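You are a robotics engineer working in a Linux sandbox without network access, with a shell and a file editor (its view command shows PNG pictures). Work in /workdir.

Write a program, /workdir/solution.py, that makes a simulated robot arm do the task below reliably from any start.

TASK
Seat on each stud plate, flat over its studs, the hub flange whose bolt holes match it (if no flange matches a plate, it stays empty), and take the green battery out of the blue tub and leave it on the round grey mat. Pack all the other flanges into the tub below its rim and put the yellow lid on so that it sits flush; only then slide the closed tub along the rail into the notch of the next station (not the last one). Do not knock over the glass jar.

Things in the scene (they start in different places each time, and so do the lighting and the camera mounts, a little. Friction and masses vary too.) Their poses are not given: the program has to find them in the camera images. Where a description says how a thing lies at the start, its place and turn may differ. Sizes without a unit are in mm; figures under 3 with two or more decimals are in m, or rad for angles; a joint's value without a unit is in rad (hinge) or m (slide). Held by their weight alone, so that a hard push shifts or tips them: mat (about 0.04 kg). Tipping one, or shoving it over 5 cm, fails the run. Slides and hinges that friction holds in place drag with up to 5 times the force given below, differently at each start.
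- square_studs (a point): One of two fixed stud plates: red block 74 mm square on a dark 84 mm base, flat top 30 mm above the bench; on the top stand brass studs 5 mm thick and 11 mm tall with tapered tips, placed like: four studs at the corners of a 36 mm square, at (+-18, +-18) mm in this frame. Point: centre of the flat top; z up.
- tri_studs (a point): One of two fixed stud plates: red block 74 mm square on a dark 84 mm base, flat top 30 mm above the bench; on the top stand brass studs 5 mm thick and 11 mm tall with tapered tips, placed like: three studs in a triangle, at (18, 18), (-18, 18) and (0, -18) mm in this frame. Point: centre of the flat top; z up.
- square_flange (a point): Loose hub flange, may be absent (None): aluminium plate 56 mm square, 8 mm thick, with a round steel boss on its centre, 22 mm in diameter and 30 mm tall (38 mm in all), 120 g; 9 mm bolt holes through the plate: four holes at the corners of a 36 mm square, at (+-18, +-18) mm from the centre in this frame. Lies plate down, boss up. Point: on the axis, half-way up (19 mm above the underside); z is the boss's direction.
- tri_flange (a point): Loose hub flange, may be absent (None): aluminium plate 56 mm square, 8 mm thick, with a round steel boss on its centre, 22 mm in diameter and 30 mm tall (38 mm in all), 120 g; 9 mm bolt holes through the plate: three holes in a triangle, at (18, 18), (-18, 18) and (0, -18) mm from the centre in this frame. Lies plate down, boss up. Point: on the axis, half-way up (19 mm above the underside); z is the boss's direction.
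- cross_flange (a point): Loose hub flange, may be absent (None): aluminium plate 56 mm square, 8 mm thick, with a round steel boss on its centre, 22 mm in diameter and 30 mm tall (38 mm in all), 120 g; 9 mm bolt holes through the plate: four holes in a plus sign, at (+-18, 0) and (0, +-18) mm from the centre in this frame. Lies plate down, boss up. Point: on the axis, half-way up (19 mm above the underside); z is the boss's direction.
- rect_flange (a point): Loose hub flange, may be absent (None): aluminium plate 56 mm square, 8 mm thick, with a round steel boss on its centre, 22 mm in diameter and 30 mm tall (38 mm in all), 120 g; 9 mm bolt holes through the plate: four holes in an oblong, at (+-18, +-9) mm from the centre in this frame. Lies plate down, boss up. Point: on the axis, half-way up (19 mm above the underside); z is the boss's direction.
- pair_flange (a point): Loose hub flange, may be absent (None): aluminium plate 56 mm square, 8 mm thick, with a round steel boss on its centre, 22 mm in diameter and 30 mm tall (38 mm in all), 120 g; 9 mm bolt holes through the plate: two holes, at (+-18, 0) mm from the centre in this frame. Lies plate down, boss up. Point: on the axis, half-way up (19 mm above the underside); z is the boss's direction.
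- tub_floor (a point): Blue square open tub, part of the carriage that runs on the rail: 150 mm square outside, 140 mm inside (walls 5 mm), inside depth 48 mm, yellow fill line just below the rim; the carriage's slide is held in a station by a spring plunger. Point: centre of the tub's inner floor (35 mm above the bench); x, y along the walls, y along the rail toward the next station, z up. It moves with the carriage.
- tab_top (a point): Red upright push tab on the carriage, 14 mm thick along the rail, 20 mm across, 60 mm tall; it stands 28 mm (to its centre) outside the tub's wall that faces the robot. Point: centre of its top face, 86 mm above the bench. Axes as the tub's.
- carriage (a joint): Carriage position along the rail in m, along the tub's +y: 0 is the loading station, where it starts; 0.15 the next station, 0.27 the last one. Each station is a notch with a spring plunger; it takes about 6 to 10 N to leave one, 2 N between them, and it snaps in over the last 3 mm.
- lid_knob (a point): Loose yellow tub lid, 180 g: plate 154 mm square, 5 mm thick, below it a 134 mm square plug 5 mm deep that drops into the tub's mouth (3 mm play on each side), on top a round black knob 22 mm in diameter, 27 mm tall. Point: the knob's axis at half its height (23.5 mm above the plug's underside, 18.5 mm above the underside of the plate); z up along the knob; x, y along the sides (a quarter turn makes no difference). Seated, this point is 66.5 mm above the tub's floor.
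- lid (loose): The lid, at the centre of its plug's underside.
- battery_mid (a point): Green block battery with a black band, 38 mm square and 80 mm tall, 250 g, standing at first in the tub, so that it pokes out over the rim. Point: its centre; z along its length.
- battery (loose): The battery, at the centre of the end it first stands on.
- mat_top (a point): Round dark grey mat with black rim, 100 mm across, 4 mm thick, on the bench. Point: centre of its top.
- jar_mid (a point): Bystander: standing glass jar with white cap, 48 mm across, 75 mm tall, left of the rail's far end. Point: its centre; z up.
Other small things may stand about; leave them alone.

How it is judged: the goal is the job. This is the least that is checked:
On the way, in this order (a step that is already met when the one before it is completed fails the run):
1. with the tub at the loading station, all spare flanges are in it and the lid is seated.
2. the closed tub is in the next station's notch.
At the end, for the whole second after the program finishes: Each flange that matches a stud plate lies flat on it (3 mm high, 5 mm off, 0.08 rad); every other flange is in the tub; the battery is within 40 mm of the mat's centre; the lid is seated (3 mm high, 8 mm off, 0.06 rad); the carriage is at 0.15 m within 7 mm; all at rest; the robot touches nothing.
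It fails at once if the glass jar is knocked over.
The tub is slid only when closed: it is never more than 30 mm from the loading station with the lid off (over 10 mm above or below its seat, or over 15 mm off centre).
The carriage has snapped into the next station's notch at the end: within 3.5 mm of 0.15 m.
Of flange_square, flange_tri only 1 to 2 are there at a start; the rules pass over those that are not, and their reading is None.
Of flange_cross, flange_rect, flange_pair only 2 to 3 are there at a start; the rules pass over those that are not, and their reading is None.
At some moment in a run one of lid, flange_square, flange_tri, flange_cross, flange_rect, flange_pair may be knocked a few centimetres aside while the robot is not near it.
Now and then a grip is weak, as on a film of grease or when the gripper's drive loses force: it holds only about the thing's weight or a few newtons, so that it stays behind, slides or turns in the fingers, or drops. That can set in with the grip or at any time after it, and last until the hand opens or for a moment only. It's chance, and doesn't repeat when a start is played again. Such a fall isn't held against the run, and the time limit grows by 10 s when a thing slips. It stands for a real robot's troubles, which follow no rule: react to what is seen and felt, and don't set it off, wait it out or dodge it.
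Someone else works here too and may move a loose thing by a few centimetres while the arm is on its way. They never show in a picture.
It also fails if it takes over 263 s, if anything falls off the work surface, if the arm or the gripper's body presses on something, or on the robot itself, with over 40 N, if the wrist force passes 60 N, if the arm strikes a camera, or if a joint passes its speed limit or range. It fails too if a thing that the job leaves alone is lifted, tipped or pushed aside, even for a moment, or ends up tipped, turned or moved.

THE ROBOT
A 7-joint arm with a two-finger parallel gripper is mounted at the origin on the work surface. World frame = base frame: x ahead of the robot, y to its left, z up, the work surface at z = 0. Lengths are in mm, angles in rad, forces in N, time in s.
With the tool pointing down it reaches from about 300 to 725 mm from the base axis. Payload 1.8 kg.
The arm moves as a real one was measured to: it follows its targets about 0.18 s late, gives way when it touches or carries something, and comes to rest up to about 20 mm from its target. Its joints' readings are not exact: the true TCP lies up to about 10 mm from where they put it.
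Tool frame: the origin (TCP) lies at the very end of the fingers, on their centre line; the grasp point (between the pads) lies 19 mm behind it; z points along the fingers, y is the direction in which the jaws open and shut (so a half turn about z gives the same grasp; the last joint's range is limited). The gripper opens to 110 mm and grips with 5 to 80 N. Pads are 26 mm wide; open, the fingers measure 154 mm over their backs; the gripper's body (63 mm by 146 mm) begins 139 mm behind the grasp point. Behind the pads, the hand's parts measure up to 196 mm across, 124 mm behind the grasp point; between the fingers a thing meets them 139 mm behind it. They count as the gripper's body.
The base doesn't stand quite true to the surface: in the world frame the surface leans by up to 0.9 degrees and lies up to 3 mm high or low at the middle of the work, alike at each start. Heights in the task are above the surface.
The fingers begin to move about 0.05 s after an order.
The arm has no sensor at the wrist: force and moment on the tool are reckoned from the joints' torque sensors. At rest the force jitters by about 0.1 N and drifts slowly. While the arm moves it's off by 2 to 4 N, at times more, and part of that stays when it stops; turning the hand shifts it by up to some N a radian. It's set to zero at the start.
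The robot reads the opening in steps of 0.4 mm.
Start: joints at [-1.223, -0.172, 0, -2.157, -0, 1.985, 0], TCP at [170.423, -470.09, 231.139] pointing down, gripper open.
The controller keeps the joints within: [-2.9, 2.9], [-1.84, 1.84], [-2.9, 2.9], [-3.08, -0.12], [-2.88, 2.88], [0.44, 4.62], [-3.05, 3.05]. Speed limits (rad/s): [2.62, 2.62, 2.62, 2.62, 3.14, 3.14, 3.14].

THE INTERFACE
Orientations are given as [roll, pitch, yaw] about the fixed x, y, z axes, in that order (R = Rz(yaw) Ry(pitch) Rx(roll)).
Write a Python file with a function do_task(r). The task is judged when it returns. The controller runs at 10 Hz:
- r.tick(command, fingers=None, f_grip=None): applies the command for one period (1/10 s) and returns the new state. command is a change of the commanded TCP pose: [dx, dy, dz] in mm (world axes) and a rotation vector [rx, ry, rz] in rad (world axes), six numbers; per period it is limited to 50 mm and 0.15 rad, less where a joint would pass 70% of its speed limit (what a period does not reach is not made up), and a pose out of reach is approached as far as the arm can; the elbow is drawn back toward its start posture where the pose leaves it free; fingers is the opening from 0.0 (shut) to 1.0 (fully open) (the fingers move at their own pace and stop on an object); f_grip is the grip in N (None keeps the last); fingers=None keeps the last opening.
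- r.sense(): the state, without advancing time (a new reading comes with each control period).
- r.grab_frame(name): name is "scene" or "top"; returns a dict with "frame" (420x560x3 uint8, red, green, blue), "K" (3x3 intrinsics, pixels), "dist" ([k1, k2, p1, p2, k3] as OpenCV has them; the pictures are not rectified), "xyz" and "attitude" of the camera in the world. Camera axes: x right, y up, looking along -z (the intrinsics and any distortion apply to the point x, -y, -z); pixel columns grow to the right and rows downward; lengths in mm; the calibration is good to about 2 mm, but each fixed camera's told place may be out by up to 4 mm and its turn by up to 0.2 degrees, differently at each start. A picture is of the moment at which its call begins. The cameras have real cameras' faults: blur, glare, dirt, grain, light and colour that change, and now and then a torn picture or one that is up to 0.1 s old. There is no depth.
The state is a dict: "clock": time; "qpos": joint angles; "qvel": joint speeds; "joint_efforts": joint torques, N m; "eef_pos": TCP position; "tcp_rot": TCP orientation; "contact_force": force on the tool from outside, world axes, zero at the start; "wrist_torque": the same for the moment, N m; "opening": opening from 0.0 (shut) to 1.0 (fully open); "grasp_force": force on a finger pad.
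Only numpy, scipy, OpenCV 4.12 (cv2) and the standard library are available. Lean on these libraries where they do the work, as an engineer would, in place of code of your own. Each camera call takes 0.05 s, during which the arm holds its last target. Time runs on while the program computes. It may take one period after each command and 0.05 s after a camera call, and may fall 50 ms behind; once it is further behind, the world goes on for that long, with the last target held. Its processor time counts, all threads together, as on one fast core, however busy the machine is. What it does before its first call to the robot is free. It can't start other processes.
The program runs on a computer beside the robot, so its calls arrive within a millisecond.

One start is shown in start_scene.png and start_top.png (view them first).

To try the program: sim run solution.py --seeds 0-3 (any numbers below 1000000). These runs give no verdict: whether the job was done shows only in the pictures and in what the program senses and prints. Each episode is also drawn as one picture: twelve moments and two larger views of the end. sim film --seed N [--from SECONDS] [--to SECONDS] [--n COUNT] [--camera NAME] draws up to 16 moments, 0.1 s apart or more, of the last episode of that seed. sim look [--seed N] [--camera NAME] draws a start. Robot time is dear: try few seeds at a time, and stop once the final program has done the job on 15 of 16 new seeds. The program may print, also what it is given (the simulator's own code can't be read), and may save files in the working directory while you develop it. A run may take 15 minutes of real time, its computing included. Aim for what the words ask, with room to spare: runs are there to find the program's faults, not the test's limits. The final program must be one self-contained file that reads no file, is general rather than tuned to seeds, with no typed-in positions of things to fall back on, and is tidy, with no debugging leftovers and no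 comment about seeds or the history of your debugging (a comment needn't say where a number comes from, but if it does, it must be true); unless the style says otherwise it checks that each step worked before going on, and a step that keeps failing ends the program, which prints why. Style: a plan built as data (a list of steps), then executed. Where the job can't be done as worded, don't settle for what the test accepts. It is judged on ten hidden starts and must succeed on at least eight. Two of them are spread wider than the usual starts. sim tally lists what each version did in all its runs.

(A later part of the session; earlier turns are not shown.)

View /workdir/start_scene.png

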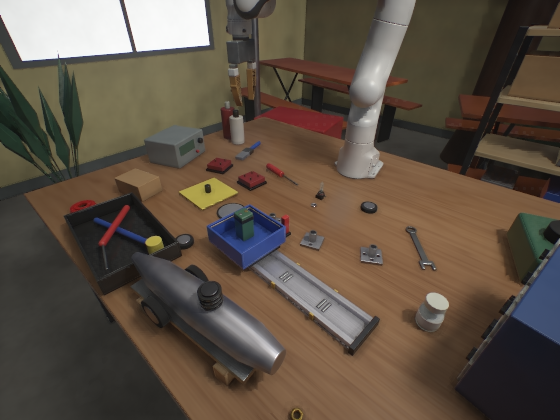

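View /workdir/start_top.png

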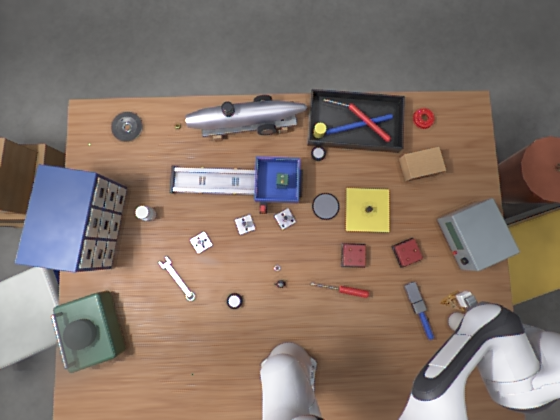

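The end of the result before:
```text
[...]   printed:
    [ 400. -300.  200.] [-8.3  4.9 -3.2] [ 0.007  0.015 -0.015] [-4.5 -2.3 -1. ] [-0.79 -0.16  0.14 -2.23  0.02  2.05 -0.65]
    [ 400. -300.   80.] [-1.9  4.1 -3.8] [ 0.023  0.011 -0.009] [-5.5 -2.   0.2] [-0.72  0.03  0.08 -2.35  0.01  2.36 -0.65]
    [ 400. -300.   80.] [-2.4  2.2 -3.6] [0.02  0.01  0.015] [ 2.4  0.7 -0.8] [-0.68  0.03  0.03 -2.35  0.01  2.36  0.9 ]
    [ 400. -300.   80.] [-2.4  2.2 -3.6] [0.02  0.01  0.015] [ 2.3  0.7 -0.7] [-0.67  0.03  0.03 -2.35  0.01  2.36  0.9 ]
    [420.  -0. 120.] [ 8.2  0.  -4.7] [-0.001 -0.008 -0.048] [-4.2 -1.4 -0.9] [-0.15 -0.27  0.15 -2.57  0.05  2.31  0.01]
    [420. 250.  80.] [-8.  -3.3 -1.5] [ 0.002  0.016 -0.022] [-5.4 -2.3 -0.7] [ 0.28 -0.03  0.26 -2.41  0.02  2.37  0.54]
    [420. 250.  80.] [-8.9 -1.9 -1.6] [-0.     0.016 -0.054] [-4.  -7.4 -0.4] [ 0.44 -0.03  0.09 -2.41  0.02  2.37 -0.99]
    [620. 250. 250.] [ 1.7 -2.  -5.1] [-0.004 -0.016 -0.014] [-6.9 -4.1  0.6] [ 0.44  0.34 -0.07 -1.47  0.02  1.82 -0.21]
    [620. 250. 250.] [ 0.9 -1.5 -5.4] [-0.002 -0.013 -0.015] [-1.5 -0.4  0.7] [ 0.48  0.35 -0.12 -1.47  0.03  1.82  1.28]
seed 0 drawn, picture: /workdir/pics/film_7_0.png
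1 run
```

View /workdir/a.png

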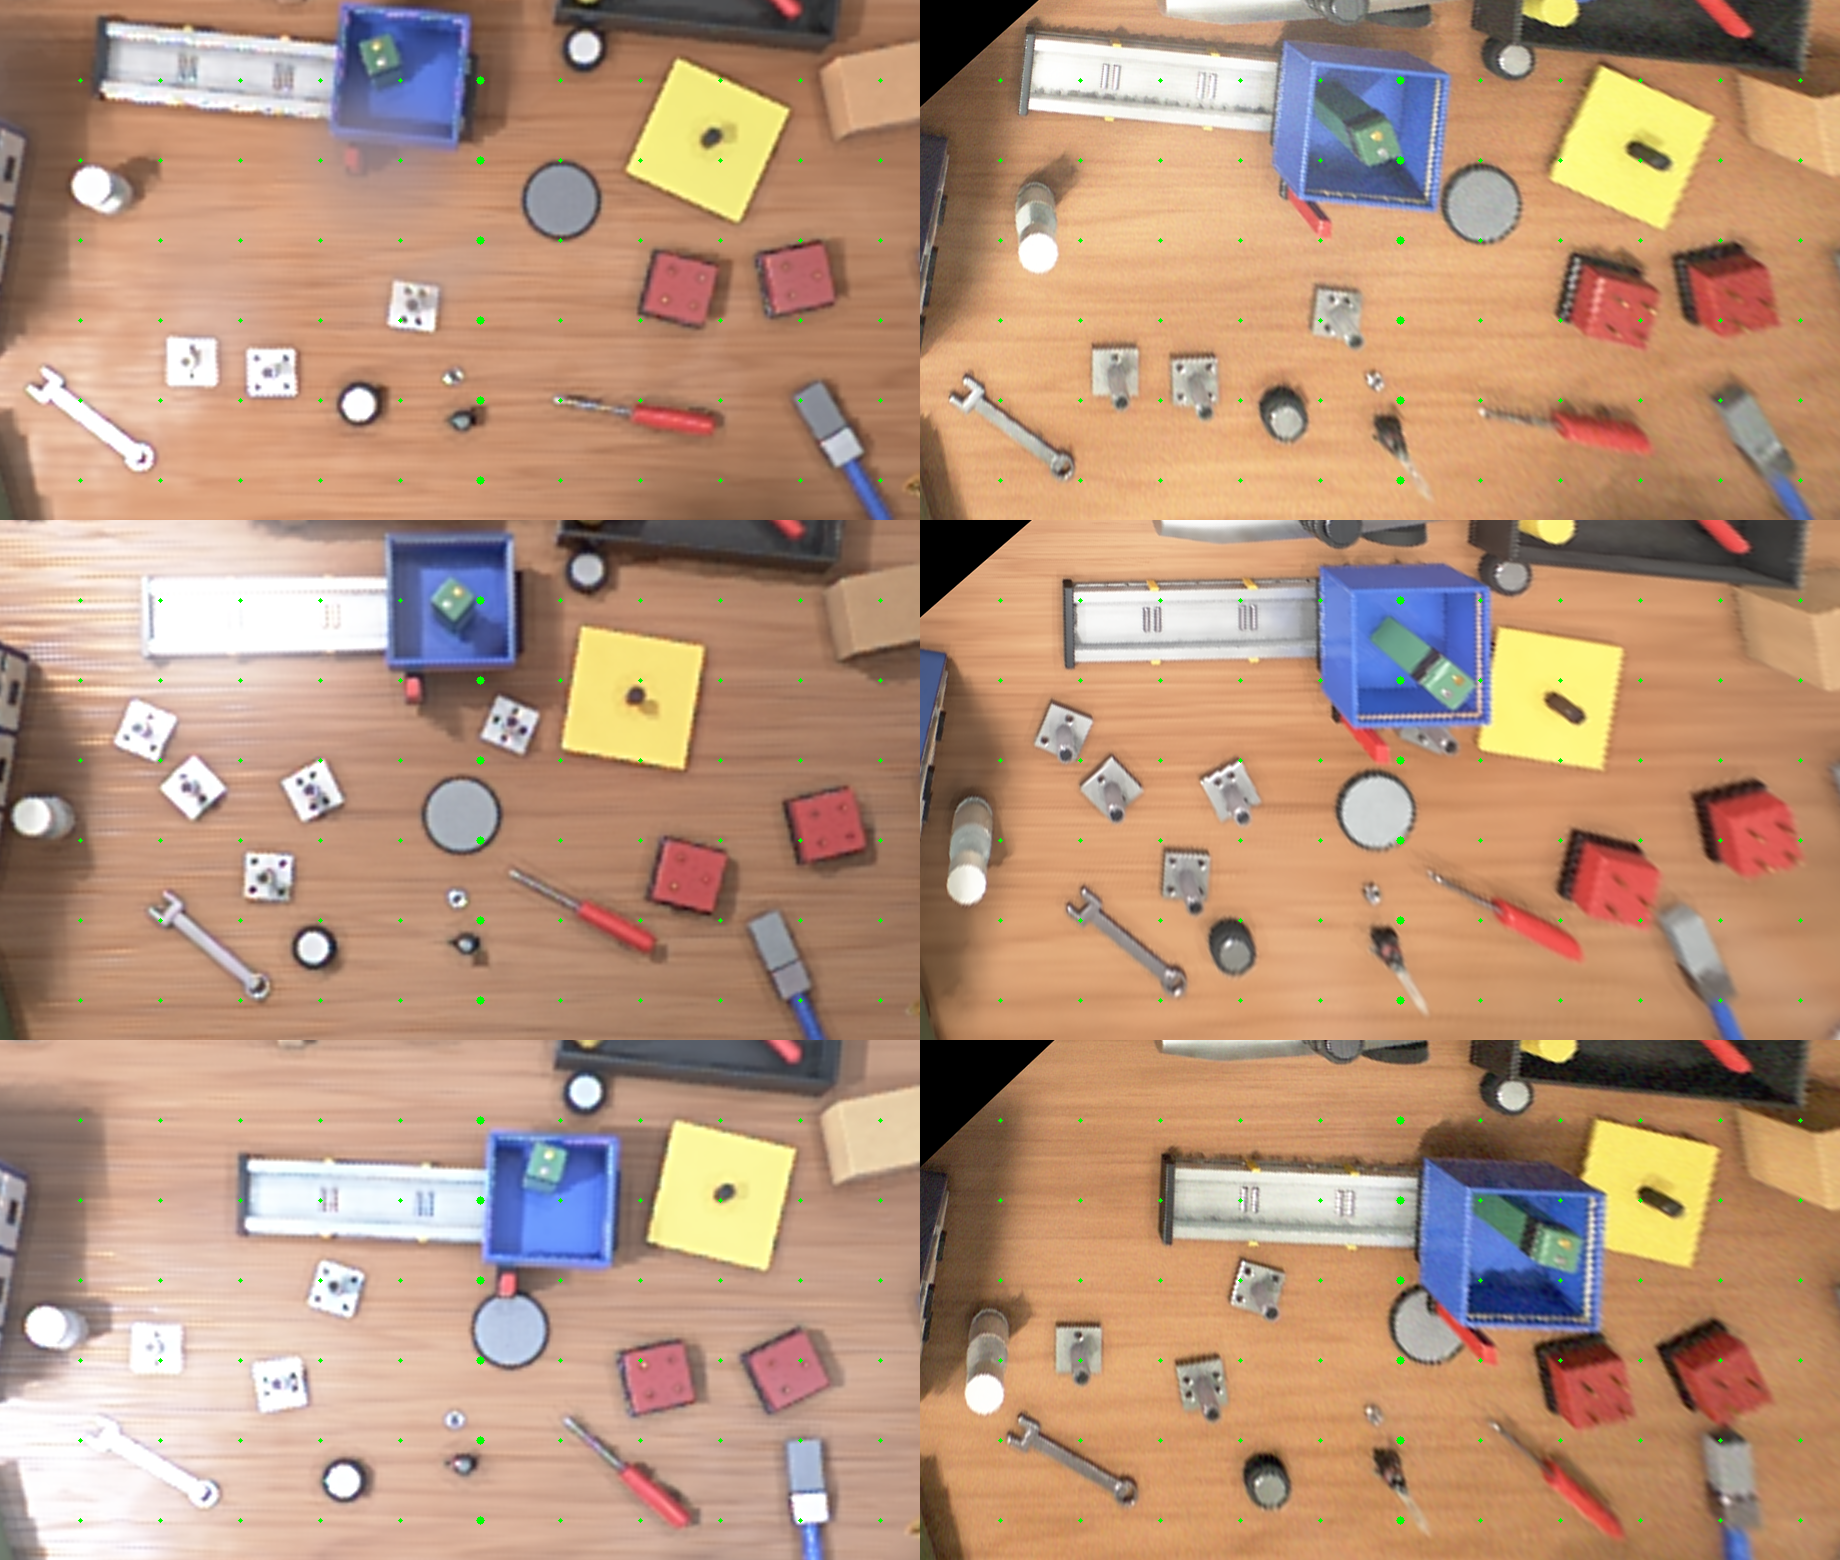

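```bash
cd /workdir; cat > v.py <<'E'
from geo import *
np.set_printoptions(precision=2,suppress=True,linewidth=200)
log,shots=pickle.load(open('d/e1.pkl','rb'))
T=[]
for s,d in shots[1:]:
    for c in d:
        m=np.median([f['frame'] for f in d[c]],0).astype(np.uint8)
        u=Cam(d[c][0]).proj(s['eef_pos']);k=4
        M=np.array([[k,0,230-k*u[0]],[0,k,(230 if c=='top' else 380)-k*u[1]]])
        o=cv2.warpAffine(m,M,(460,440),flags=cv2.INTER_CUBIC);cv2.circle(o,(230,230 if c=='top' else 380),3,(0,255,0),-1);T.append(o)
cv2.imwrite('a.png',np.vstack([np.hstack(T[i:i+4]) for i in range(0,16,4)])[...,::-1])
for i,(cp,q,s) in enumerate(log):
  if i<95 or 160<i<285: print(i,cp,s['eef_pos']-cp,100*(Rot.from_euler('xyz',s['tcp_rot'])*Rot.from_quat(q).inv()).as_rotvec(),s['contact_force'],round(s['opening']*110,1))
E
python3 v.py
```

View /workdir/a.png

```text
0 [ 171.84 -469.04  230.95] [-1.4  -1.08 -1.32] [ 0.25  0.09 -0.75] [ 0.04 -0.06  0.04] 110.0
1 [ 176.04 -465.93  230.38] [-5.61 -4.19 -0.75] [ 0.24  0.09 -2.99] [-0.01 -0.18 -0.06] 110.0
2 [ 182.93 -460.82  229.44] [-11.82  -9.05   0.18] [ 0.24  0.11 -6.27] [-0.56 -0.51 -0.42] 110.0
3 [ 192.35 -453.85  228.17] [-17.83 -14.38   1.06] [ 0.29  0.2  -9.24] [-1.9  -0.33 -0.5 ] 110.0
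4 [ 204.04 -445.18  226.58] [-22.54 -19.01   1.25] [  0.51   0.43 -11.81] [-1.79  0.28  0.03] 110.0
5 [ 217.74 -435.03  224.72] [-25.97 -22.7    0.77] [  0.86   0.82 -14.01] [-1.52  0.13 -0.66] 110.0
6 [ 233.1  -423.65  222.64] [-28.65 -25.46   0.06] [  1.26   1.33 -15.85] [-1.84 -0.09 -0.79] 110.0
7 [ 249.74 -411.33  220.38] [-31.07 -27.18  -0.27] [  1.57   1.89 -17.31] [-2.12 -0.4  -0.76] 110.0
8 [ 267.25 -398.35  218.01] [-32.84 -27.93  -0.01] [  1.76   2.28 -18.42] [-1.71  0.27 -0.84] 110.0
9 [ 285.21 -385.05  215.57] [-33.61 -28.27   0.58] [  1.72   2.4  -19.14] [-3.53 -0.24  0.16] 110.0
10 [ 303.17 -371.74  213.13] [-33.69 -27.99   1.09] [  1.59   2.42 -19.44] [-3.04  1.14 -0.95] 110.0
11 [ 320.68 -358.76  210.76] [-33.16 -27.05   1.34] [  1.44   2.43 -19.3 ] [-3.52  0.75 -0.46] 110.0
12 [ 337.32 -346.44  208.5 ] [-32.12 -25.42   1.46] [  1.26   2.41 -18.73] [-3.16  0.45 -1.36] 110.0
13 [ 352.68 -335.06  206.42] [-30.89 -22.93   1.93] [  1.01   2.35 -17.75] [-4.82 -1.27 -0.5 ] 110.0
14 [ 366.38 -324.91  204.56] [-29.41 -19.81   2.84] [  0.69   2.25 -16.36] [-3.87 -1.67 -0.64] 110.0
15 [ 378.08 -316.24  202.97] [-27.4  -16.37   3.77] [  0.38   2.13 -14.61] [-4.   -1.46 -0.46] 110.0
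16 [ 387.49 -309.27  201.7 ] [-24.82 -12.71   3.6 ] [  0.13   2.02 -12.55] [-5.03 -0.67 -1.29] 110.0
17 [ 394.38 -304.16  200.76] [-21.76  -8.71   2.24] [  0.04   1.96 -10.22] [-5.38 -1.4  -1.12] 110.0
18 [ 398.59 -301.05  200.19] [-18.22  -4.51   0.21] [ 0.08  1.94 -7.68] [-5.28 -0.58 -0.37] 110.0
19 [ 400. -300.  200.] [-14.21  -0.27  -1.89] [ 0.18  1.94 -4.99] [-5.93 -0.53 -0.45] 110.0
20 [ 400. -300.  200.] [-11.     2.97  -3.42] [ 0.28  1.96 -2.93] [-5.41 -1.49 -1.57] 110.0
21 [ 400. -300.  200.] [-9.54  4.39 -3.99] [ 0.34  1.99 -2.  ] [-5.19 -2.12 -1.32] 110.0
22 [ 400. -300.  200.] [-9.04  4.65 -3.91] [ 0.34  1.96 -1.66] [-4.95 -2.14 -0.84] 110.0
23 [ 400. -300.  200.] [-8.89  4.47 -3.65] [ 0.35  1.88 -1.56] [-4.95 -2.17 -0.99] 110.0
24 [ 400. -300.  200.] [-8.88  4.27 -3.48] [ 0.4   1.8  -1.55] [-4.95 -2.27 -1.04] 110.0
25 [ 400. -300.  200.] [-8.86  4.25 -3.4 ] [ 0.46  1.74 -1.56] [-4.89 -2.34 -0.93] 110.0
26 [ 400. -300.  200.] [-8.75  4.37 -3.33] [ 0.52  1.68 -1.55] [-4.78 -2.28 -1.04] 110.0
27 [ 400. -300.  200.] [-8.59  4.56 -3.28] [ 0.57  1.62 -1.52] [-4.36 -1.95 -1.13] 110.0
28 [ 400. -300.  200.] [-8.43  4.74 -3.22] [ 0.62  1.57 -1.49] [-4.51 -2.38 -1.19] 110.0
29 [ 400. -300.  200.] [-8.3   4.89 -3.17] [ 0.68  1.52 -1.47] [-4.51 -2.26 -1.01] 110.0
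30 [ 400.   -300.    197.06] [-8.19  5.02 -0.19] [ 0.73  1.47 -1.46] [-4.76 -2.34 -0.79] 100.9
31 [ 400.   -300.    188.54] [-7.96  5.08  8.  ] [ 0.79  1.43 -1.44] [-5.37 -1.68 -0.29] 64.8
32 [ 400.   -300.    175.27] [-6.6   4.43 19.48] [ 0.8   1.25 -1.4 ] [-5.8  -1.73 -0.31] 29.8
33 [ 400.   -300.    158.54] [-4.14  3.06 30.45] [ 0.75  0.9  -1.36] [-5.25 -1.43  0.63] 23.1
34 [ 400. -300.  140.] [-2.12  2.03 37.09] [ 0.76  0.58 -1.33] [-5.22 -2.37  1.33] 22.1
35 [ 400.   -300.    121.46] [-1.1   1.84 38.49] [ 0.94  0.42 -1.32] [-4.98 -1.83  0.41] 22.1
36 [ 400.   -300.    104.73] [-0.8   2.32 35.4 ] [ 1.25  0.38 -1.31] [-5.66 -0.77  0.33] 22.1
37 [ 400.   -300.     91.46] [-0.98  3.01 28.84] [ 1.56  0.45 -1.26] [-5.09 -2.02 -0.6 ] 22.1
38 [ 400.   -300.     82.94] [-1.49  3.55 19.71] [ 1.81  0.61 -1.15] [-5.2  -1.19 -0.47] 22.1
39 [ 400. -300.   80.] [-1.99  3.97  8.84] [ 2.04  0.82 -1.03] [-4.45 -1.75 -2.19] 22.1
40 [ 400. -300.   80.] [-2.32  4.26  0.05] [ 2.26  1.04 -0.96] [-5.95 -2.01 -1.87] 22.1
41 [ 400. -300.   80.] [-2.31  4.29 -3.53] [ 2.4   1.17 -0.93] [-4.76 -2.12 -0.32] 22.1
42 [ 400. -300.   80.] [-2.11  4.19 -3.8 ] [ 2.37  1.14 -0.92] [-5.02 -2.06  0.46] 22.1
43 [ 400. -300.   80.] [-1.92  4.14 -3.76] [ 2.33  1.1  -0.9 ] [-5.49 -1.81  0.41] 22.1
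44 [ 400. -300.   80.] [-1.83  4.15 -3.75] [ 2.31  1.09 -0.89] [-5.39 -1.93  0.24] 22.1
45 [ 400. -300.   80.] [-1.82  4.15 -3.75] [ 2.3   1.09 -0.88] [-5.45 -1.92  0.24] 22.1
46 [ 400. -300.   80.] [-1.84  4.13 -3.75] [ 2.3   1.1  -0.88] [-5.61 -1.97  0.28] 22.1
47 [ 400. -300.   80.] [-1.86  4.1  -3.76] [ 2.29  1.1  -0.89] [-5.5  -2.09  0.22] 22.1
48 [ 400. -300.   80.] [-1.87  4.09 -3.76] [ 2.29  1.11 -0.89] [-5.69 -2.12  0.18] 22.1
49 [ 400. -300.   80.] [-1.88  4.07 -3.76] [ 2.29  1.11 -0.89] [-5.49 -2.03  0.21] 22.1
50 [ 400. -300.   80.] [-1.87  4.1  -3.77] [2.28 1.1  0.32] [-5.66 -2.05  0.22] 22.1
51 [ 400. -300.   80.] [-1.97  3.95 -3.77] [2.3  1.06 3.82] [-5.59 -1.76  0.09] 22.1
52 [ 400. -300.   80.] [-2.39  3.4  -3.77] [2.32 1.01 8.68] [-5.25 -2.19  0.15] 22.1
53 [ 400. -300.   80.] [-2.8   2.85 -3.77] [ 2.34  0.96 13.01] [-4.58 -1.   -0.36] 22.1
54 [ 400. -300.   80.] [-2.9   2.67 -3.77] [ 2.35  0.91 16.85] [-4.91  0.08 -1.19] 22.1
55 [ 400. -300.   80.] [-2.71  2.8  -3.75] [ 2.35  0.87 20.19] [-3.53 -1.14 -0.3 ] 22.1
56 [ 400. -300.   80.] [-2.42  3.03 -3.73] [ 2.34  0.82 22.93] [-4.44  0.08 -0.32] 22.1
57 [ 400. -300.   80.] [-2.15  3.2  -3.71] [ 2.32  0.78 25.02] [-3.77 -0.75  0.01] 22.1
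58 [ 400. -300.   80.] [-1.97  3.26 -3.69] [ 2.3   0.75 26.38] [-4.11 -0.42  0.15] 22.1
59 [ 400. -300.   80.] [-1.85  3.26 -3.66] [ 2.28  0.72 26.97] [-2.97 -0.29  0.11] 22.1
60 [ 400. -300.   80.] [-1.77  3.23 -3.65] [ 2.26  0.71 26.79] [-1.82  1.31 -0.74] 22.1
61 [ 400. -300.   80.] [-1.72  3.2  -3.63] [ 2.23  0.72 25.85] [-3.18  0.92 -0.66] 22.1
62 [ 400. -300.   80.] [-1.71  3.16 -3.63] [ 2.21  0.74 24.16] [-1.49  0.52  1.54] 22.1
63 [ 400. -300.   80.] [-1.74  3.12 -3.63] [ 2.18  0.79 21.79] [-1.47  0.58 -1.21] 22.1
64 [ 400. -300.   80.] [-1.79  3.06 -3.63] [ 2.15  0.83 18.8 ] [-0.99  1.24  0.02] 22.1
65 [ 400. -300.   80.] [-1.84  2.99 -3.64] [ 2.13  0.88 15.28] [ 0.67  1.62 -0.66] 22.1
66 [ 400. -300.   80.] [-1.9   2.91 -3.64] [ 2.11  0.92 11.34] [ 0.96 -0.93 -0.97] 22.1
67 [ 400. -300.   80.] [-1.97  2.81 -3.64] [2.08 0.97 7.1 ] [ 0.98 -0.62 -0.48] 22.1
68 [ 400. -300.   80.] [-2.06  2.7  -3.64] [2.07 1.   3.86] [ 1.84 -0.24 -0.43] 22.1
69 [ 400. -300.   80.] [-2.18  2.55 -3.64] [2.06 1.02 2.39] [ 2.15  0.29 -0.74] 22.1
70 [ 400. -300.   80.] [-2.3   2.38 -3.64] [2.05 1.03 1.83] [ 2.16  0.6  -0.84] 22.1
71 [ 400. -300.   80.] [-2.39  2.26 -3.64] [2.05 1.03 1.61] [ 2.39  0.91 -1.  ] 22.1
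72 [ 400. -300.   80.] [-2.44  2.2  -3.64] [2.05 1.03 1.52] [ 2.36  0.84 -0.92] 22.1
73 [ 400. -300.   80.] [-2.44  2.19 -3.64] [2.05 1.03 1.49] [ 2.42  0.84 -0.86] 22.1
74 [ 400. -300.   80.] [-2.43  2.21 -3.64] [2.04 1.03 1.48] [ 2.61  1.02 -0.8 ] 22.1
75 [ 400. -300.   80.] [-2.42  2.23 -3.64] [2.04 1.03 1.47] [ 2.57  0.74 -0.86] 22.1
76 [ 400. -300.   80.] [-2.42  2.23 -3.64] [2.04 1.04 1.47] [ 2.55  0.83 -0.87] 22.1
77 [ 400. -300.   80.] [-2.42  2.22 -3.64] [2.04 1.04 1.47] [ 2.4   0.67 -0.83] 22.1
78 [ 400. -300.   80.] [-2.42  2.22 -3.64] [2.04 1.04 1.47] [ 2.47  0.72 -0.74] 31.2
79 [ 400. -300.   80.] [-2.42  2.22 -3.64] [2.04 1.04 1.47] [ 2.33  0.78 -0.83] 67.3
80 [ 400. -300.   80.] [-2.43  2.21 -3.64] [2.04 1.04 1.47] [ 2.4   0.72 -0.77] 102.3
81 [ 400. -300.   80.] [-2.43  2.21 -3.64] [2.04 1.04 1.47] [ 2.31  0.84 -0.78] 109.0
82 [ 400. -300.   80.] [-2.44  2.2  -3.64] [2.03 1.04 1.47] [ 2.36  0.68 -0.79] 110.0
83 [ 400. -300.   80.] [-2.44  2.2  -3.64] [2.03 1.04 1.47] [ 2.39  0.64 -0.72] 110.0
84 [ 400. -300.   80.] [-2.44  2.2  -3.64] [2.03 1.04 1.47] [ 2.48  0.66 -0.77] 110.0
85 [ 400. -300.   80.] [-2.44  2.2  -3.64] [2.03 1.04 1.47] [ 2.28  0.66 -0.87] 110.0
86 [ 400. -300.   80.] [-2.44  2.2  -3.64] [2.03 1.04 1.47] [ 2.37  0.65 -0.72] 110.0
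87 [ 400. -300.   80.] [-2.44  2.2  -3.64] [2.03 1.04 1.47] [ 2.32  0.56 -0.68] 110.0
88 [ 400. -300.   80.] [-2.44  2.19 -3.64] [2.03 1.05 1.47] [ 2.37  0.68 -0.8 ] 110.0
89 [ 400. -300.   80.] [-2.45  2.19 -3.64] [2.03 1.05 1.47] [ 2.31  0.68 -0.72] 110.0
90 [ 400.22 -296.72   80.44] [-2.65 -1.07 -4.08] [ 2.02  1.06 -0.24] [ 2.31  0.39 -0.5 ] 100.9
91 [ 400.86 -287.03   81.73] [ -2.85 -10.16  -5.37] [ 1.98  1.12 -5.15] [ 1.73  0.29 -0.56] 66.6
92 [ 401.91 -271.35   83.82] [ -2.28 -23.25  -7.58] [  1.78   1.35 -12.09] [ 0.61 -0.51 -0.42] 56.4
93 [ 403.31 -250.37   86.62] [ -1.03 -36.36 -10.74] [  1.74   1.63 -18.38] [ 0.66 -2.04 -0.02] 55.0
94 [ 405. -225.   90.] [  0.45 -47.22 -13.81] [  1.73   1.94 -23.54] [ 0.27 -1.23  0.16] 55.0
161 [420. 250.  80.] [-8.8  -2.04 -1.62] [-0.07  1.53 -5.53] [-4.17 -7.07 -0.57] 0.4
162 [420. 250.  80.] [-8.84 -1.96 -1.61] [-0.06  1.53 -5.45] [-3.89 -7.22 -0.57] 0.4
163 [420. 250.  80.] [-8.85 -1.94 -1.61] [-0.05  1.54 -5.42] [-3.94 -7.11 -0.75] 0.4
164 [420. 250.  80.] [-8.85 -1.94 -1.61] [-0.04  1.54 -5.42] [-3.74 -7.3  -0.64] 0.4
165 [420. 250.  80.] [-8.85 -1.93 -1.6 ] [-0.03  1.55 -5.41] [-3.81 -7.32 -0.75] 0.4
166 [420. 250.  80.] [-8.86 -1.92 -1.6 ] [-0.03  1.55 -5.41] [-3.92 -7.46 -0.48] 0.4
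167 [420. 250.  80.] [-8.87 -1.89 -1.6 ] [-0.02  1.55 -5.41] [-3.97 -7.38 -0.42] 0.4
168 [421. 250.  80.] [-9.92 -1.82 -1.61] [-0.01  1.56 -5.4 ] [-3.89 -7.6  -0.63] 0.4
169 [422. 250.  80.] [-10.86  -1.92  -1.63] [-0.01  1.57 -5.4 ] [-3.64 -7.35 -0.59] 0.4
170 [423. 250.  80.] [-11.45  -2.13  -1.64] [-0.01  1.56 -5.4 ] [-3.98 -7.07 -0.69] 0.4
171 [424. 250.  80.] [-11.61  -2.27  -1.59] [ 0.01  1.53 -5.41] [-4.3  -7.04 -0.94] 0.4
172 [425. 250.  80.] [-11.54  -2.32  -1.55] [ 0.04  1.49 -5.41] [-4.74 -7.8  -1.26] 0.4
173 [426. 250.  80.] [-11.42  -2.29  -1.57] [ 0.07  1.46 -5.42] [-4.16 -7.29 -0.95] 0.4
174 [427. 250.  80.] [-11.32  -2.21  -1.62] [ 0.1   1.44 -5.42] [-3.45 -6.72 -0.47] 0.4
175 [428. 250.  80.] [-11.24  -2.12  -1.69] [ 0.12  1.42 -5.42] [-3.83 -7.06 -0.02] 0.4
176 [429. 250.  80.] [-11.16  -2.02  -1.75] [ 0.15  1.39 -5.42] [-3.81 -6.96  0.22] 0.4
177 [430. 250.  80.] [-11.08  -1.93  -1.8 ] [ 0.17  1.36 -5.42] [-4.07 -7.17 -0.09] 0.4
178 [431. 250.  80.] [-11.    -1.85  -1.83] [ 0.2   1.33 -5.42] [-4.13 -6.99  0.25] 0.4
179 [432. 250.  80.] [-10.91  -1.77  -1.85] [ 0.23  1.3  -5.42] [-4.15 -6.72  0.16] 0.4
180 [433. 250.  80.] [-10.83  -1.7   -1.88] [ 0.26  1.27 -5.42] [-4.   -6.89  0.  ] 0.4
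181 [434. 250.  80.] [-10.74  -1.62  -1.9 ] [ 0.28  1.24 -5.42] [-4.29 -7.33 -0.21] 0.4
182 [435. 250.  80.] [-10.65  -1.54  -1.94] [ 0.31  1.21 -5.42] [-4.19 -8.08 -0.15] 0.4
183 [435. 250.  80.] [-9.57 -1.46 -1.97] [ 0.34  1.18 -5.42] [-3.2  -8.   -0.66] 0.4
184 [435. 250.  80.] [-8.73 -1.39 -2.05] [ 0.36  1.17 -5.43] [-3.1  -7.84 -0.51] 0.4
185 [435. 250.  80.] [-8.35 -1.33 -2.19] [ 0.36  1.17 -5.43] [-3.06 -7.75 -0.86] 0.4
186 [435. 250.  80.] [-8.29 -1.24 -2.3 ] [ 0.35  1.19 -5.42] [-3.13 -7.71 -0.57] 0.4
187 [434. 250.  80.] [-7.34 -1.16 -2.33] [ 0.35  1.19 -5.4 ] [-3.28 -7.81 -0.65] 0.4
188 [433. 250.  80.] [-6.42 -1.02 -2.33] [ 0.35  1.19 -5.37] [-3.36 -7.76 -0.41] 0.4
189 [432. 250.  80.] [-5.59 -0.72 -2.32] [ 0.35  1.19 -5.3 ] [-3.41 -7.78 -0.37] 0.4
190 [431. 250.  80.] [-4.82 -0.33 -2.33] [ 0.35  1.19 -5.21] [-3.59 -7.7  -0.11] 0.4
191 [430. 250.  80.] [-4.07  0.1  -2.33] [ 0.35  1.19 -5.11] [-3.76 -7.33 -0.14] 0.4
192 [429. 250.  80.] [-3.31  0.51 -2.33] [ 0.35  1.19 -5.01] [-3.37 -7.43  0.38] 0.4
193 [428. 250.  80.] [-2.54  0.89 -2.33] [ 0.35  1.19 -4.92] [-3.46 -7.1  -0.31] 0.4
194 [427. 250.  80.] [-1.76  1.27 -2.33] [ 0.34  1.19 -4.83] [-3.08 -7.45 -0.63] 0.4
195 [426. 250.  80.] [-0.98  1.64 -2.33] [ 0.34  1.19 -4.74] [-3.36 -7.42 -0.98] 0.4
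196 [425. 250.  80.] [-0.2   2.02 -2.33] [ 0.34  1.19 -4.65] [-2.9  -6.98 -0.73] 0.4
197 [424. 250.  80.] [ 0.56  2.4  -2.33] [ 0.34  1.19 -4.56] [-3.02 -7.29 -0.37] 0.4
198 [423. 250.  80.] [ 1.24  2.73 -2.41] [ 0.33  1.21 -4.47] [-3.38 -7.24 -0.32] 0.4
199 [422. 250.  80.] [ 1.63  2.89 -2.73] [ 0.29  1.27 -4.38] [-3.43 -7.32 -0.12] 0.4
200 [421. 250.  80.] [ 1.81  2.94 -3.21] [ 0.23  1.38 -4.29] [-3.25 -7.33 -0.63] 0.4
201 [420. 250.  80.] [ 1.92  2.94 -3.75] [ 0.15  1.49 -4.2 ] [-3.23 -7.15 -0.41] 0.4
202 [420. 250.  80.] [ 1.05  2.95 -4.28] [ 0.09  1.6  -4.11] [-3.39 -6.73 -0.23] 0.4
203 [420. 250.  80.] [ 0.4   2.97 -4.67] [ 0.03  1.68 -4.04] [-2.97 -6.94 -0.36] 0.4
204 [420. 250.  80.] [ 0.17  2.97 -4.81] [ 0.01  1.71 -4.01] [-3.04 -7.09 -0.32] 0.4
205 [420. 250.  80.] [ 0.18  2.93 -4.81] [ 0.01  1.71 -4.02] [-2.96 -7.16 -0.56] 0.4
206 [420. 251.  80.] [ 0.22  1.87 -4.82] [ 0.01  1.71 -4.03] [-2.82 -7.02 -0.45] 0.4
207 [420. 252.  80.] [ 0.15  0.99 -4.82] [ 0.01  1.71 -4.  ] [-2.77 -7.05 -0.27] 0.4
208 [420. 253.  80.] [-0.14  0.46 -4.82] [ 0.01  1.71 -3.89] [-2.9  -8.05  0.19] 0.4
209 [420. 254.  80.] [-0.57  0.17 -4.82] [ 0.01  1.71 -3.72] [-2.95 -8.45  0.02] 0.4
210 [420. 255.  80.] [-1.02 -0.09 -4.82] [ 0.01  1.71 -3.55] [-3.82 -7.84 -0.52] 0.4
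211 [420. 256.  80.] [-1.44 -0.39 -4.82] [ 0.01  1.71 -3.38] [-3.5  -7.66 -0.33] 0.4
212 [420. 257.  80.] [-1.84 -0.74 -4.82] [ 0.01  1.71 -3.22] [-3.48 -7.9  -0.52] 0.4
213 [420. 258.  80.] [-2.23 -1.11 -4.82] [ 0.    1.71 -3.07] [-3.54 -7.72 -0.37] 0.4
214 [420. 259.  80.] [-2.62 -1.48 -4.82] [ 0.    1.71 -2.92] [-3.09 -8.47 -0.61] 0.4
215 [420. 260.  80.] [-3.01 -1.84 -4.82] [ 0.    1.71 -2.77] [-3.8  -8.81 -0.  ] 0.4
216 [420. 261.  80.] [-3.41 -2.2  -4.82] [ 0.    1.71 -2.62] [-3.66 -8.85 -0.54] 0.4
217 [420. 262.  80.] [-3.8  -2.56 -4.82] [-0.    1.71 -2.46] [-3.52 -8.62 -1.01] 0.4
218 [420. 263.  80.] [-4.2  -2.93 -4.82] [-0.    1.71 -2.31] [-3.74 -8.61 -1.34] 0.4
219 [420. 264.  80.] [-4.6  -3.29 -4.82] [-0.    1.71 -2.16] [-2.93 -8.69 -1.59] 0.4
220 [420. 265.  80.] [-5.   -3.65 -4.82] [-0.    1.71 -2.02] [-2.75 -8.83 -1.1 ] 0.4
221 [420. 265.  80.] [-5.41 -3.   -4.82] [-0.01  1.71 -1.96] [-2.66 -9.03 -1.09] 0.4
222 [420. 265.  80.] [-5.76 -2.45 -4.82] [-0.01  1.71 -1.92] [-2.66 -9.28 -0.48] 0.4
223 [420. 265.  80.] [-5.92 -2.2  -4.82] [-0.01  1.71 -1.9 ] [-3.13 -9.2  -0.57] 0.4
224 [420. 265.  80.] [-5.91 -2.22 -4.82] [-0.01  1.71 -1.9 ] [-3.01 -8.89 -0.38] 0.4
225 [420. 264.  80.] [-5.83 -1.34 -4.82] [-0.01  1.71 -1.93] [-3.46 -8.77 -0.49] 0.4
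226 [420. 263.  80.] [-5.68 -0.58 -4.82] [-0.01  1.71 -1.99] [-3.57 -8.09 -0.23] 0.4
227 [420. 262.  80.] [-5.37 -0.07 -4.82] [-0.01  1.71 -2.11] [-3.98 -8.53 -0.44] 0.4
228 [420. 261.  80.] [-4.96  0.28 -4.82] [-0.01  1.71 -2.26] [-3.56 -8.43 -0.54] 0.4
229 [420. 260.  80.] [-4.53  0.59 -4.82] [-0.01  1.71 -2.43] [-3.91 -8.24 -0.85] 0.4
230 [420. 259.  80.] [-4.13  0.95 -4.82] [-0.01  1.71 -2.58] [-4.01 -7.76 -1.16] 0.4
231 [420. 258.  80.] [-3.75  1.35 -4.82] [-0.01  1.7  -2.73] [-4.18 -7.74 -0.94] 0.4
232 [420. 257.  80.] [-3.38  1.76 -4.82] [-0.01  1.7  -2.87] [-3.47 -8.   -0.8 ] 0.4
233 [420. 256.  80.] [-3.02  2.18 -4.82] [-0.01  1.7  -3.01] [-3.92 -7.48 -0.33] 0.4
234 [420. 255.  80.] [-2.66  2.59 -4.82] [-0.01  1.7  -3.15] [-3.75 -7.9  -0.21] 0.4
235 [420. 254.  80.] [-2.3   3.   -4.82] [-0.01  1.7  -3.29] [-3.91 -7.93  0.36] 0.4
236 [420. 253.  80.] [-1.94  3.42 -4.82] [-0.01  1.7  -3.43] [-4.15 -7.61  0.5 ] 0.4
237 [420. 252.  80.] [-1.59  3.84 -4.82] [-0.01  1.7  -3.56] [-4.2  -7.52  0.2 ] 0.4
238 [420. 251.  80.] [-1.24  4.27 -4.82] [-0.01  1.7  -3.7 ] [-3.91 -7.55  1.07] 0.4
239 [420. 250.  80.] [-0.89  4.7  -4.82] [-0.01  1.7  -3.84] [-3.84 -7.55  1.16] 0.4
240 [420. 250.  80.] [-0.55  4.13 -4.82] [-0.01  1.7  -3.97] [-4.16 -8.09  0.42] 0.4
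241 [420. 250.  80.] [-0.29  3.72 -4.82] [-0.01  1.7  -4.07] [-4.07 -7.87 -0.29] 0.4
242 [420. 250.  80.] [-0.21  3.59 -4.82] [-0.01  1.7  -4.1 ] [-4.39 -7.97 -0.08] 0.4
243 [420. 250.  80.] [-0.21  3.59 -4.82] [-0.01  1.7  -4.1 ] [-4.45 -8.02 -0.  ] 0.4
244 [420. 250.  81.] [-0.22  3.58 -5.82] [-0.01  1.7  -4.1 ] [-4.5  -8.13 -0.16] 0.4
245 [420. 250.  82.] [-0.22  3.59 -6.82] [-0.01  1.7  -4.1 ] [-4.4  -8.02 -0.16] 0.4
246 [420. 250.  83.] [-0.22  3.59 -7.82] [-0.01  1.7  -4.1 ] [-4.4  -8.25 -0.23] 0.4
247 [420. 250.  84.] [-0.2   3.6  -8.78] [-0.    1.69 -4.1 ] [-4.53 -8.31 -0.15] 0.4
248 [420. 250.  85.] [-0.06  3.68 -9.48] [ 0.03  1.64 -4.1 ] [-4.55 -7.71 -0.14] 0.4
249 [420. 250.  86.] [ 0.24  3.85 -9.81] [ 0.1   1.52 -4.1 ] [-3.6  -7.9  -0.86] 0.4
250 [420. 250.  87.] [ 0.66  4.09 -9.89] [ 0.2   1.37 -4.1 ] [-3.98 -7.7  -0.79] 0.4
251 [420. 250.  88.] [ 1.11  4.36 -9.88] [ 0.31  1.19 -4.1 ] [-3.21 -7.77 -1.6 ] 0.4
252 [420. 250.  89.] [ 1.56  4.61 -9.89] [ 0.41  1.02 -4.1 ] [-2.93 -7.67 -1.25] 0.4
253 [420. 250.  90.] [ 1.97  4.85 -9.95] [ 0.51  0.85 -4.1 ] [-3.4  -7.37 -0.86] 0.4
254 [420. 250.  91.] [  2.36   5.08 -10.07] [ 0.6  0.7 -4.1] [-3.83 -7.25 -0.68] 0.4
255 [420. 250.  92.] [  2.74   5.3  -10.21] [ 0.69  0.55 -4.09] [-3.96 -7.51 -1.09] 0.4
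256 [420. 250.  93.] [  3.12   5.52 -10.36] [ 0.78  0.4  -4.09] [-4.61 -8.03 -0.93] 0.4
257 [420. 250.  94.] [  3.49   5.74 -10.5 ] [ 0.87  0.26 -4.09] [-4.63 -7.35 -0.95] 0.4
258 [420. 250.  95.] [  3.86   5.95 -10.63] [ 0.96  0.11 -4.09] [-5.03 -7.74 -0.83] 0.4
259 [420. 250.  95.] [ 3.97  6.01 -9.78] [ 1.01  0.03 -4.09] [-4.37 -7.71 -0.61] 0.4
260 [420. 250.  95.] [ 3.95  6.   -9.05] [ 1.03 -0.01 -4.09] [-4.59 -7.59 -1.35] 0.4
261 [420. 250.  95.] [ 3.97  6.01 -8.61] [ 1.05 -0.04 -4.09] [-4.51 -7.47 -1.  ] 0.4
262 [420. 250.  95.] [ 3.98  6.02 -8.5 ] [ 1.05 -0.05 -4.09] [-4.3  -7.63 -0.93] 0.4
263 [420. 250.  94.] [ 3.97  6.01 -7.5 ] [ 1.05 -0.04 -4.09] [-4.26 -7.77 -1.08] 0.4
264 [420. 250.  93.] [ 3.97  6.01 -6.5 ] [ 1.05 -0.04 -4.09] [-4.08 -7.58 -1.03] 0.4
265 [420. 250.  92.] [ 3.97  6.01 -5.5 ] [ 1.05 -0.04 -4.09] [-4.13 -7.67 -1.05] 0.4
266 [420. 250.  91.] [ 3.97  6.01 -4.5 ] [ 1.05 -0.04 -4.09] [-4.05 -7.57 -1.04] 0.4
267 [420. 250.  90.] [ 3.94  6.   -3.53] [ 1.05 -0.04 -4.09] [-4.11 -7.76 -0.84] 0.4
268 [420. 250.  89.] [ 3.68  5.84 -2.75] [ 1.02  0.01 -4.09] [-3.82 -7.83 -0.7 ] 0.4
269 [420. 250.  88.] [ 3.16  5.53 -2.2 ] [ 0.96  0.1  -4.09] [-3.9  -8.23 -0.63] 0.4
270 [420. 250.  87.] [ 2.52  5.14 -1.76] [ 0.89  0.21 -4.09] [-3.79 -8.13 -0.5 ] 0.4
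271 [420. 250.  86.] [ 1.86  4.75 -1.32] [ 0.82  0.33 -4.09] [-3.47 -8.06 -0.91] 0.4
272 [420. 250.  85.] [ 1.23  4.37 -0.86] [ 0.75  0.44 -4.09] [-3.58 -7.95 -0.91] 0.4
273 [420. 250.  84.] [ 0.62  4.01 -0.37] [ 0.69  0.54 -4.09] [-3.48 -7.93 -0.64] 0.4
274 [420. 250.  83.] [0.03 3.65 0.12] [ 0.62  0.65 -4.09] [-4.   -7.8  -0.97] 0.4
275 [420. 250.  82.] [-0.57  3.3   0.61] [ 0.56  0.75 -4.09] [-3.02 -7.8  -1.39] 0.4
276 [420. 250.  81.] [-1.17  2.94  1.11] [ 0.49  0.85 -4.09] [-3.46 -7.02 -0.63] 0.4
277 [420. 250.  80.] [-1.74  2.6   1.55] [ 0.42  0.97 -4.09] [-3.84 -6.66 -0.73] 0.4
278 [420. 250.  80.] [-2.26  2.29  0.85] [ 0.34  1.1  -4.1 ] [-3.57 -6.95 -0.34] 0.4
279 [420. 250.  80.] [-2.63  2.07  0.2 ] [ 0.27  1.21 -4.1 ] [-3.32 -7.59 -0.1 ] 0.4
280 [420. 250.  80.] [-2.8   1.98 -0.18] [ 0.23  1.28 -4.1 ] [-3.21 -7.14 -0.16] 0.4
281 [420. 250.  80.] [-2.85  1.95 -0.3 ] [ 0.22  1.3  -4.1 ] [-3.18 -7.21  0.03] 0.4
282 [421.52 250.    81.29] [-4.37  1.94 -1.59] [ 0.22  1.3  -3.36] [-3.12 -7.15  0.11] 9.5
283 [426.03 250.    85.13] [-8.78  1.77 -5.42] [ 0.24  1.3  -1.21] [-3.   -6.99  0.08] 43.8
284 [433.4  250.    91.39] [-15.47   0.89 -11.6 ] [0.27 1.28 2.09] [-3.34 -7.1  -0.06] 53.6
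```

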